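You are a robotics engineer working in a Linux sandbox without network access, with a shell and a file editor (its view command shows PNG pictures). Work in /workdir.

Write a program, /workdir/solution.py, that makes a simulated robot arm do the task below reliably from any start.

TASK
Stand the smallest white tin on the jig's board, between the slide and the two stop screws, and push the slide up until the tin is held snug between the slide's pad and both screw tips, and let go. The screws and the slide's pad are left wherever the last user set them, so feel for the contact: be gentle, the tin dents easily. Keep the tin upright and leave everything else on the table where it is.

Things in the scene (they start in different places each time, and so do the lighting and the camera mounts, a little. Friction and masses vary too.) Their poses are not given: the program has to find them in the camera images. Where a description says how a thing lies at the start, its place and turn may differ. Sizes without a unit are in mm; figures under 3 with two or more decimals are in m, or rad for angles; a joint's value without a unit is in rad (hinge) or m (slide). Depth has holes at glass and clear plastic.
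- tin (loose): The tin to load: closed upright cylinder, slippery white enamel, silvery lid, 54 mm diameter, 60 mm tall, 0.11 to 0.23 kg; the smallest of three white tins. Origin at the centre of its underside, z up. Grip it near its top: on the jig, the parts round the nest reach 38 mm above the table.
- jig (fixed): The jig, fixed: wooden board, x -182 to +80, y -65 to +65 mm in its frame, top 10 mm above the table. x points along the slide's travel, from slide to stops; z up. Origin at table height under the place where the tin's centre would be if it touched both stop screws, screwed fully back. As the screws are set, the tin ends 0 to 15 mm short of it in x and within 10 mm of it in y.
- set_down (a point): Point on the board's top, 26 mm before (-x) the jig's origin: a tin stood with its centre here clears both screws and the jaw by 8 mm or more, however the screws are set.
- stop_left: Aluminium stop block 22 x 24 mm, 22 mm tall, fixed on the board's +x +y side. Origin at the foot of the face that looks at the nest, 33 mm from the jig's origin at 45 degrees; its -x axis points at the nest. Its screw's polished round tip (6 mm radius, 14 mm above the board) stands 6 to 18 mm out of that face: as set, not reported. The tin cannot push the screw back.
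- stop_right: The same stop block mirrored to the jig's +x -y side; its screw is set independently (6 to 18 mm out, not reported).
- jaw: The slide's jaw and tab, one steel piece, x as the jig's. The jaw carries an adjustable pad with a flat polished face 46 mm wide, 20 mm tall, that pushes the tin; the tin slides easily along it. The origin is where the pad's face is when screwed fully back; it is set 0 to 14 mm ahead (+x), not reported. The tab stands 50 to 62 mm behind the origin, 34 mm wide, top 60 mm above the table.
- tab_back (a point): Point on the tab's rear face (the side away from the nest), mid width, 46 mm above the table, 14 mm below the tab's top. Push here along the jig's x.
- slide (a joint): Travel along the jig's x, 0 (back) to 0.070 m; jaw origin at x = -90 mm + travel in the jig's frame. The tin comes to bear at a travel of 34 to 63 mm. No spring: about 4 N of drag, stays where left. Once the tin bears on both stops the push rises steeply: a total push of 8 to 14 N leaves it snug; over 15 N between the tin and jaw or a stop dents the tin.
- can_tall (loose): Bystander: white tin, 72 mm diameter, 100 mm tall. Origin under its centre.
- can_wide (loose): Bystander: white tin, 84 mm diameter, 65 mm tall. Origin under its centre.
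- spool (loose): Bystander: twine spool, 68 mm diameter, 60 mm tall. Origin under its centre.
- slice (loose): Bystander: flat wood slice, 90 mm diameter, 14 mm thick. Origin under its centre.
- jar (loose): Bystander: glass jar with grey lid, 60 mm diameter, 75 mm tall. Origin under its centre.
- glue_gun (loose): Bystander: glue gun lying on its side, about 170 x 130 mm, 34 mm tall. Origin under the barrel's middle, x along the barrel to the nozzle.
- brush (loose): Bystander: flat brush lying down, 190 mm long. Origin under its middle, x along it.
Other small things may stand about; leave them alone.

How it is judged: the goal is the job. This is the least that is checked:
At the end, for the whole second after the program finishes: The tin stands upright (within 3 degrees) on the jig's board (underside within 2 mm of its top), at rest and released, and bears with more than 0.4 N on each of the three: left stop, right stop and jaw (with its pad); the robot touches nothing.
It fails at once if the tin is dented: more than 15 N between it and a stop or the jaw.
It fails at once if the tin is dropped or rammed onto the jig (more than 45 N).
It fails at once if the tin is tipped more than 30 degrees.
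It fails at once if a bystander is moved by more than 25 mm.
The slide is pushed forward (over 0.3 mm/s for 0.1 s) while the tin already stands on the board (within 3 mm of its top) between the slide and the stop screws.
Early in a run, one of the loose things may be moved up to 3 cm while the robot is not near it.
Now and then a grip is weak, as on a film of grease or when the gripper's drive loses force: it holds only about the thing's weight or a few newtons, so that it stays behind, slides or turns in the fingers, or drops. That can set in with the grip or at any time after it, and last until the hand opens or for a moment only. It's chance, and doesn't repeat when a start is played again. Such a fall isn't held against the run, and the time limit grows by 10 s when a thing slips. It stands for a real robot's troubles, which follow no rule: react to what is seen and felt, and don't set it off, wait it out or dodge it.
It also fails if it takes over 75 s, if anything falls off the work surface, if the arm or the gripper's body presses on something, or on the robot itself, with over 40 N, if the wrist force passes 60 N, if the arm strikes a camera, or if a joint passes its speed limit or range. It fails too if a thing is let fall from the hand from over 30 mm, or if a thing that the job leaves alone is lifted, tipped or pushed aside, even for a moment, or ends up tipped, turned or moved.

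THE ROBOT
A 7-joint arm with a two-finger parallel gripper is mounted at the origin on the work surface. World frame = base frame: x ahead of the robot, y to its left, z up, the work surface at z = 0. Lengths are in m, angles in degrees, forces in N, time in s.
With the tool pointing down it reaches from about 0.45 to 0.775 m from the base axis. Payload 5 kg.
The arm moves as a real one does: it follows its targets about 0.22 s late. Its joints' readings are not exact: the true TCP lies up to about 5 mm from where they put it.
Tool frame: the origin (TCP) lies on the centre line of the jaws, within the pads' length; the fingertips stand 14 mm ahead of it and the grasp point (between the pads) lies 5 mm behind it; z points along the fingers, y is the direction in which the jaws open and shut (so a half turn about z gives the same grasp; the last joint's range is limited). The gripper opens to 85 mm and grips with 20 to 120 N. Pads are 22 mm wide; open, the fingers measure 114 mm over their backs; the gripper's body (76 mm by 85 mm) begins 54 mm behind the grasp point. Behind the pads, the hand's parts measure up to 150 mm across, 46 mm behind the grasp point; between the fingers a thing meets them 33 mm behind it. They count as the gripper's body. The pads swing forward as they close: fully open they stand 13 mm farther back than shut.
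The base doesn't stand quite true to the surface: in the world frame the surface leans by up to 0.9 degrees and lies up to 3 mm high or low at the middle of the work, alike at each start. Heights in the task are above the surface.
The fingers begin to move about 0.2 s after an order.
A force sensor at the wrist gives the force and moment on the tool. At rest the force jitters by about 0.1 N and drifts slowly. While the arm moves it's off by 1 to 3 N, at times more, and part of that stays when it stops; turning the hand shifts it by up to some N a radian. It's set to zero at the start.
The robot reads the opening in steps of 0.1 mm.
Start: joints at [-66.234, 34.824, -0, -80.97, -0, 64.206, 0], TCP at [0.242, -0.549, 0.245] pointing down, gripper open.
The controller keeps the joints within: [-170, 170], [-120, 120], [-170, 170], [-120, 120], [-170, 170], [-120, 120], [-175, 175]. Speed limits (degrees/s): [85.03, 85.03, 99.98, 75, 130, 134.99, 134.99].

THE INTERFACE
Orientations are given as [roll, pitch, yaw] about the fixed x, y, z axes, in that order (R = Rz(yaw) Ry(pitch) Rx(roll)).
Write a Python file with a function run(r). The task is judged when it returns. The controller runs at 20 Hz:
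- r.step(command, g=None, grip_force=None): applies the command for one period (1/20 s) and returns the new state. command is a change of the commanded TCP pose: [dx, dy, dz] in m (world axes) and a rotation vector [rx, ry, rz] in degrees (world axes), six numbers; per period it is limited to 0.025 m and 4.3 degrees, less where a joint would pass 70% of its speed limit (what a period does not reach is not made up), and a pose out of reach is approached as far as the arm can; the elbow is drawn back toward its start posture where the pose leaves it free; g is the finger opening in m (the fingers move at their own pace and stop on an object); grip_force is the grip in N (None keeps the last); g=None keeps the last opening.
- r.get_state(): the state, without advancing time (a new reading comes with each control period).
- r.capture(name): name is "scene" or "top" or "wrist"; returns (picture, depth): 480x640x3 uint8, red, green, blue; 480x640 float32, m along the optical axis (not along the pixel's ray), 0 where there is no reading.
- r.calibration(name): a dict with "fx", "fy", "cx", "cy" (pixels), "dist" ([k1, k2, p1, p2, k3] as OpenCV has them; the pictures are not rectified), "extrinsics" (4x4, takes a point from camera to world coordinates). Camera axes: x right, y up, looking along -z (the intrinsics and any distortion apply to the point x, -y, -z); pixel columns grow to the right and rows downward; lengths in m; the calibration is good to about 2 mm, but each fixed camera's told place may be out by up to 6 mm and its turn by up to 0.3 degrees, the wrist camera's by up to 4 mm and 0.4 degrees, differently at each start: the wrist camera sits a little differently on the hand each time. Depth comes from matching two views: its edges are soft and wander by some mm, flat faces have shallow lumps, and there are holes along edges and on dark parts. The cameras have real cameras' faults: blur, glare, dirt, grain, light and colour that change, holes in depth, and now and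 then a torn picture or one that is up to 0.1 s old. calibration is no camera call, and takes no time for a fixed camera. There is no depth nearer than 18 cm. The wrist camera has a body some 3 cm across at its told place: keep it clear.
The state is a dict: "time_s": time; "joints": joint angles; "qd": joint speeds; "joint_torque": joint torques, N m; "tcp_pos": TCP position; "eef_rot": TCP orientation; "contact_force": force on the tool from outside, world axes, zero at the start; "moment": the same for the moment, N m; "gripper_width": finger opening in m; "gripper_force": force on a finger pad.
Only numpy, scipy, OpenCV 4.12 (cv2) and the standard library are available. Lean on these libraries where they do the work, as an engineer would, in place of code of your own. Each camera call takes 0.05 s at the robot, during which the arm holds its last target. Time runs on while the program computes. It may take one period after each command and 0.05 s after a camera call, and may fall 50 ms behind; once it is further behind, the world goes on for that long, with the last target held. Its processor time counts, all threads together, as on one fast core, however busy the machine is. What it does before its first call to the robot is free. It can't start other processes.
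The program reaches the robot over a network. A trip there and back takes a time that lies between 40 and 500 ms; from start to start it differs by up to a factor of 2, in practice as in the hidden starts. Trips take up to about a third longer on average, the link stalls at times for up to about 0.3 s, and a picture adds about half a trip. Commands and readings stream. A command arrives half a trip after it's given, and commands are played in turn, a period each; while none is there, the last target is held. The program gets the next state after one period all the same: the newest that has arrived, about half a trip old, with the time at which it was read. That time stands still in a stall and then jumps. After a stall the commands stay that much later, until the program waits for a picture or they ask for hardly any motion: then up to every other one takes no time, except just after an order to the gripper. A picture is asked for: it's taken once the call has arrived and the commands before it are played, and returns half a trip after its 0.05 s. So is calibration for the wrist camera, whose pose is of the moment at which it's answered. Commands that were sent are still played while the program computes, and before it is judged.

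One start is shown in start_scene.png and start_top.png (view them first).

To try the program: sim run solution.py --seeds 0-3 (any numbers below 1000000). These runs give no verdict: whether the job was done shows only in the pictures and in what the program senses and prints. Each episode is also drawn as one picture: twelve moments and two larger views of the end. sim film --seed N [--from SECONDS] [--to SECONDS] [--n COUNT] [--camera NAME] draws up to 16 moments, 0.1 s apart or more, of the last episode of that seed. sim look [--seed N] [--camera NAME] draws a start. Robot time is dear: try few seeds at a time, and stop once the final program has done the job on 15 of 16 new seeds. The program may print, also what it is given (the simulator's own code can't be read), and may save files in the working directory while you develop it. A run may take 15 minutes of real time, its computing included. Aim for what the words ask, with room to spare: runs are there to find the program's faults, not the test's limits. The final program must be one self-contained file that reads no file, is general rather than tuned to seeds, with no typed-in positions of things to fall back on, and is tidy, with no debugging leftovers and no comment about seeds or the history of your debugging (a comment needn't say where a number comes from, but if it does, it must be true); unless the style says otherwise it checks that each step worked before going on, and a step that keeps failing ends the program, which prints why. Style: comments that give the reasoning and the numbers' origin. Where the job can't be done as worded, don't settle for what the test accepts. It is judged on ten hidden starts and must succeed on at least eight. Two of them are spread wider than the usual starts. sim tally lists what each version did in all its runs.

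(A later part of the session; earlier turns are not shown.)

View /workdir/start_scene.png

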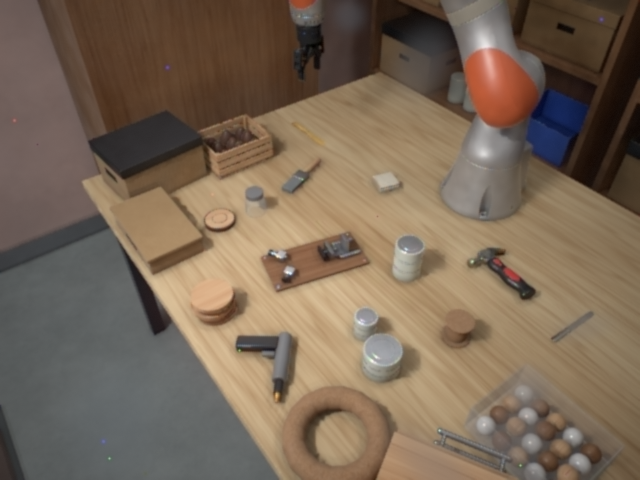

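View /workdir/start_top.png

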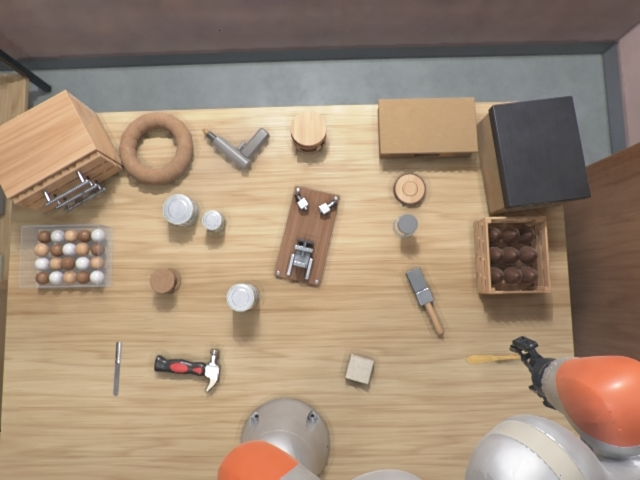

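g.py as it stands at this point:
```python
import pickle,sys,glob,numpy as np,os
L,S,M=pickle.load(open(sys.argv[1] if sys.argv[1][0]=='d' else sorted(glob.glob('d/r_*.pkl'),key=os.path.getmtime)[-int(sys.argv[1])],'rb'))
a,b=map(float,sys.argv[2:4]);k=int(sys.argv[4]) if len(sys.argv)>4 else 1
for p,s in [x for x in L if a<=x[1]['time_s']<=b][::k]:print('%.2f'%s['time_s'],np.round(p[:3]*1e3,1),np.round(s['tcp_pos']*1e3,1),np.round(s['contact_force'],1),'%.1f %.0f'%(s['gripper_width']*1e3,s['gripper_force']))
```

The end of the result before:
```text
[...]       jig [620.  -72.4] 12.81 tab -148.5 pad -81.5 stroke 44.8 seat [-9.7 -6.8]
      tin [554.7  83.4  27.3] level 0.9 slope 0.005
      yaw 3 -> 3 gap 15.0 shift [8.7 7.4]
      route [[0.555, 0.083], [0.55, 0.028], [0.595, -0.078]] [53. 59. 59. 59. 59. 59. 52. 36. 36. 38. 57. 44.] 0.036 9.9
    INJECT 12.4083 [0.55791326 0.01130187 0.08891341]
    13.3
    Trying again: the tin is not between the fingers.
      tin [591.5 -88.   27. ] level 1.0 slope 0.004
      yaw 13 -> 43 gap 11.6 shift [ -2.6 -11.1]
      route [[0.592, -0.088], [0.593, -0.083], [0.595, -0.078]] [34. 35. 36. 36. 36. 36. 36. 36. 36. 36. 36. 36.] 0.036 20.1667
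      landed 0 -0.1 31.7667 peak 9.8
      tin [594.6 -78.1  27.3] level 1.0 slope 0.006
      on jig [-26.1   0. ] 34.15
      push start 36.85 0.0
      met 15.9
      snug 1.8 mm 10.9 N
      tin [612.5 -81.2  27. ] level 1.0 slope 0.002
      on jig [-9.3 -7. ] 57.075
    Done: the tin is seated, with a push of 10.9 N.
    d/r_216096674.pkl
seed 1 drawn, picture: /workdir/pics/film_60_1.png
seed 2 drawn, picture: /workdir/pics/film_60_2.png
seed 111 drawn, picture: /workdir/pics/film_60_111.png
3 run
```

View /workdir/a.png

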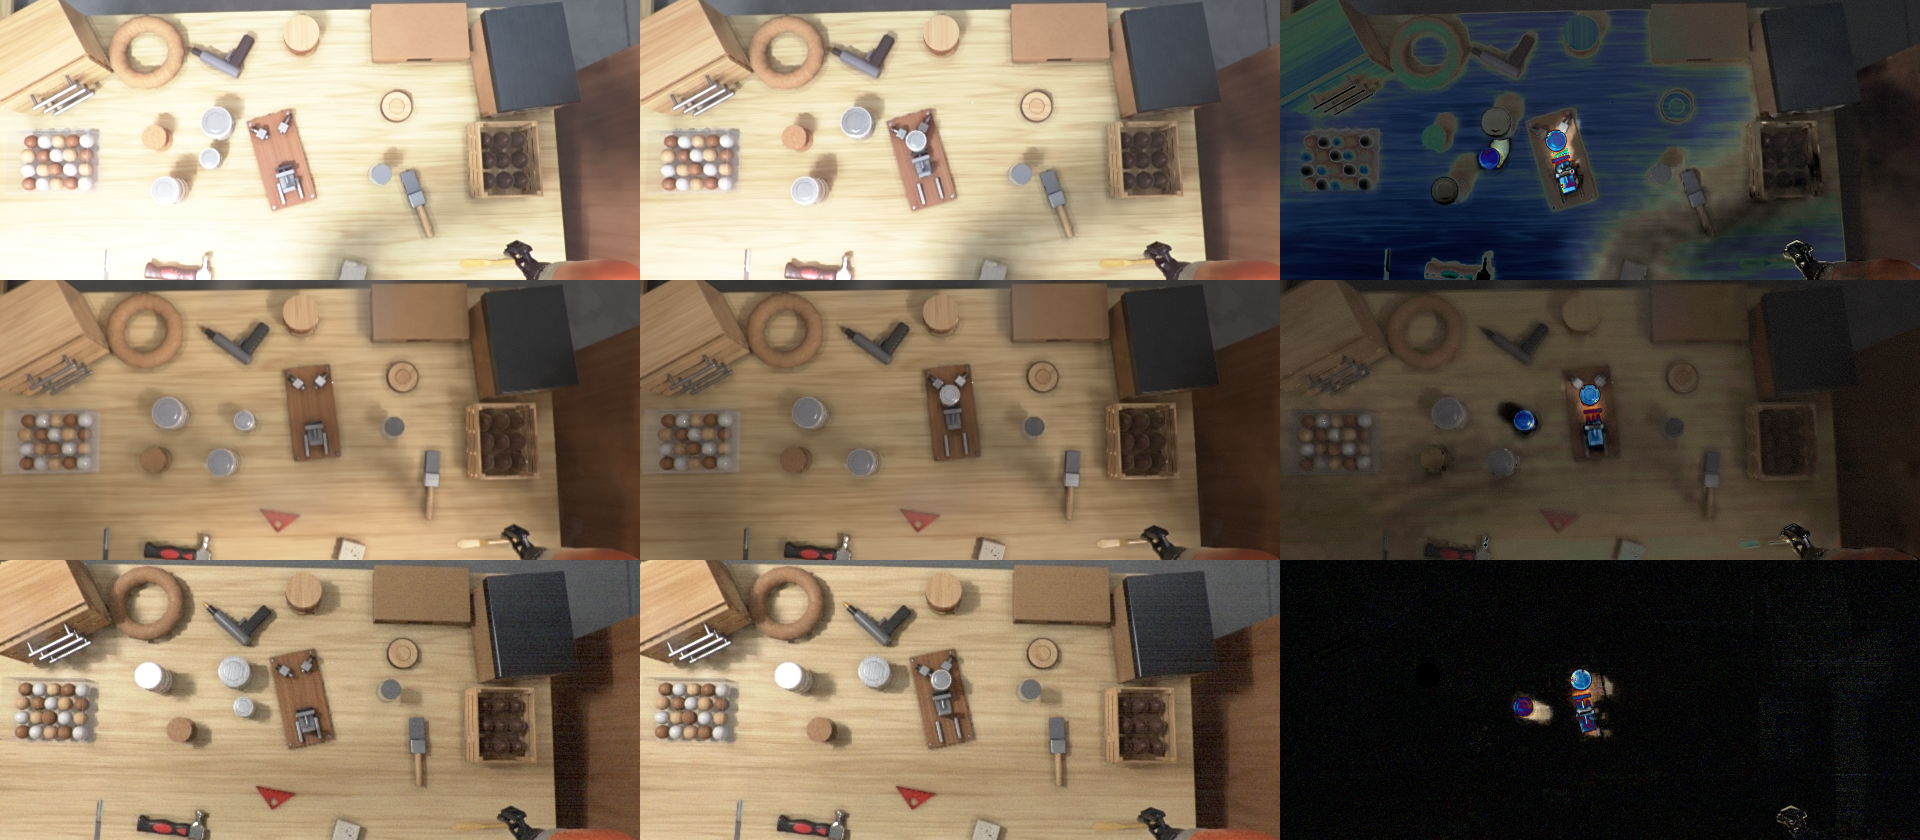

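```bash
cd /workdir; python3 g.py d/r_216096674.pkl 12.3 14.3; echo;  python3 g.py d/r_216083978.pkl 12.6 14.3 2
```

```text
12.30 [575.3 -32.7  92.9] [553.4  26.3  95.2] [-0.4  0.4 -1.8] 53.2 27
12.34 [577.8 -38.5  99.1] [554.8  20.8  92.3] [-0.3  0.5 -2. ] 53.2 27
12.41 [580.2 -44.2 105.2] [557.9  11.3  88.9] [-0.5  0.9 -1.8] 53.2 27
12.45 [583.3 -51.5 103.1] [560.3   5.1  87.5] [-0.   0.5 -1.7] 53.2 27
12.50 [585.9 -57.5  97.2] [563.3  -2.5  86.5] [ 0.4 -0.8 -2.4] 53.2 27
12.56 [588.  -62.5  91.7] [566.7 -11.3  86.7] [ 0.1 -0.3 -2.9] 53.2 27
12.61 [589.8 -66.8  87. ] [569.6 -18.4  88.6] [ 0.1 -0.8 -2.9] 53.2 27
12.64 [591.6 -70.9  87.9] [571.5 -22.9  90.6] [-0.3 -0.3 -1.7] 53.2 27
12.71 [592.8 -73.7  88.9] [575.3 -31.5  95.4] [0.  0.1 0.5] 53.2 27
12.75 [593.7 -75.9  86.5] [577.7 -37.   97.4] [0.7 0.5 0.9] 53.2 27
12.80 [594.3 -77.4  85. ] [580.4 -43.4  97.8] [0.3 0.4 0.5] 53.2 27
12.85 [594.7 -78.1  84.3] [583.  -49.4  96.5] [0.2 0.7 1.7] 56.7 0
12.90 [594.7 -78.1  84.3] [585.2 -55.   94.1] [-0.1  0.2 -0.5] 57.0 0
12.96 [594.7 -78.1  84.3] [587.5 -60.8  91.9] [ 0.6 -0.4 -0.5] 57.0 0
13.01 [594.7 -78.1  84.3] [589.3 -65.1  90.5] [ 0.3 -0.1 -0.2] 57.0 0
13.05 [594.7 -78.1  84.3] [590.6 -68.2  89.4] [0.5 0.  0.2] 57.0 0
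13.10 [594.7 -78.1  84.3] [591.8 -71.2  88.1] [ 0.5 -0.1  0.1] 57.0 0
13.16 [594.7 -78.1  84.3] [592.9 -73.8  86.8] [ 0.3 -0.4 -0.2] 57.0 0
13.20 [594.7 -78.1  84.3] [593.4 -75.2  86. ] [ 0.1 -0.3 -0.4] 57.0 0
13.25 [594.7 -78.1  84.3] [593.8 -76.2  85.4] [-0.1  0.3 -0. ] 51.2 0
13.30 [594.7 -78.1  84.3] [594.1 -76.9  85. ] [-0.2  0.4 -0. ] 43.8 0
13.35 [594.7 -78.1  84.3] [594.3 -77.4  84.7] [-0.   0.1 -0.4] 36.3 0
13.41 [594.7 -78.1  84.3] [594.8 -77.6  85. ] [-2.5  4.9 31.9] 27.6 16
13.46 [594.7 -78.1  84.3] [595.3 -77.5  85.4] [-1.8  5.2 36.4] 20.1 18
13.50 [594.7 -78.1  84.3] [595.5 -77.6  85.6] [-1.6  5.2 36.7] 13.8 18
13.55 [594.7 -78.1  84.3] [595.6 -77.7  85.6] [-0.9  3.5 31.1] 6.3 16
13.61 [594.7 -78.1  84.3] [595.6 -77.9  85.4] [-0.3  1.9 28.1] 0.2 14
13.65 [594.7 -78.1  84.3] [595.6 -78.   85.4] [-0.3  2.5 29.1] 0.1 15
13.70 [594.7 -78.1  84.3] [595.6 -78.   85.4] [-0.4  2.6 29.2] 0.1 15
13.75 [594.7 -78.1  84.3] [595.7 -78.3  85.5] [ 0.2 -2.5 35.2] 5.8 18
13.81 [594.7 -78.1  84.3] [595.8 -78.5  85.6] [ 1.  -3.4 31.5] 14.5 16
13.85 [594.7 -78.1  84.3] [595.8 -78.5  85.5] [ 1.2 -3.2 24.9] 20.8 12
13.91 [594.7 -78.1  84.3] [595.4 -78.4  85.1] [ 0.7 -1.2  9.3] 29.5 5
13.96 [594.7 -78.1  84.3] [595.  -78.3  84.7] [-0.1  0.7 -0.3] 37.0 0
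14.01 [594.7 -78.1  84.3] [594.7 -78.2  84.4] [-0.3  0.2 -0.4] 44.5 0
14.06 [594.7 -78.1  84.3] [594.7 -78.1  84.3] [-0.   0.1 -0.2] 52.0 0
14.11 [594.7 -78.1  84.3] [594.7 -78.1  84.3] [ 0.2  0.4 -0.2] 59.3 0
14.15 [594.7 -78.1  84.3] [594.7 -78.1  84.3] [-0.   0.4 -0.3] 65.3 0
14.21 [594.7 -78.1  84.3] [594.7 -78.1  84.3] [-0.1  0.2 -0.3] 73.4 0
14.25 [594.7 -78.1  84.3] [594.7 -78.1  84.3] [ 0.1  0.3 -0.2] 77.6 0

12.64 [600.3 -32.5  85.7] [583.2  29.3  82. ] [ 0.7  0.7 -2.3] 53.2 27
12.73 [604.7 -50.   85.5] [587.8  14.9  82.1] [ 0.1  0.6 -2.2] 53.2 27
12.84 [608.6 -65.2  91.1] [592.9  -2.7  83.9] [-0.  -0.3 -0.7] 53.2 27
12.94 [611.7 -77.6 103.7] [597.4 -19.6  84.9] [ 0.4 -0.3 -1. ] 53.2 27
13.04 [614.6 -89.1  96.6] [601.7 -36.7  85.4] [-0.2  0.  -2.2] 53.2 27
13.14 [616.8 -97.5  87.8] [605.7 -52.8  88.9] [-0.3  0.2 -0.8] 57.0 0
13.24 [ 618.4 -104.1   84.9] [609.4 -66.9  95.5] [0.5 0.3 2.2] 57.0 0
13.34 [ 619.3 -107.4   84.9] [612.7 -79.4  96.3] [-0.4 -0.3  1.2] 57.0 0
13.44 [ 619.3 -107.4   84.9] [615.1 -89.7  92. ] [-0.1 -0.5  0.5] 57.0 0
13.54 [ 619.3 -107.4   84.9] [616.9 -97.7  88.1] [-0.2  0.3 -0.2] 46.2 0
13.64 [ 619.3 -107.4   84.9] [ 618.2 -103.1   86.2] [ 0.2 -0.3  0.4] 31.2 0
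13.74 [ 619.3 -107.4   84.9] [ 619.1 -105.6   85.7] [ 2.   2.7 18.2] 16.2 9
13.84 [ 619.3 -107.4   84.9] [ 619.8 -106.7   85.8] [ 1.9  0.8 13.2] 1.3 6
13.94 [ 619.3 -107.4   84.9] [ 619.9 -107.2   85.7] [ 2.9  0.7 19.6] 3.5 10
14.05 [ 619.3 -107.4   84.9] [ 620.  -107.3   85.7] [ 0.5  1.8 13.3] 19.6 6
14.14 [ 619.3 -107.4   84.9] [ 619.4 -107.3   85.1] [-0.7  0.4  0. ] 33.3 0
14.24 [ 619.3 -107.4   84.9] [ 619.3 -107.4   84.9] [-0.2  0.3  0.1] 48.2 0
```

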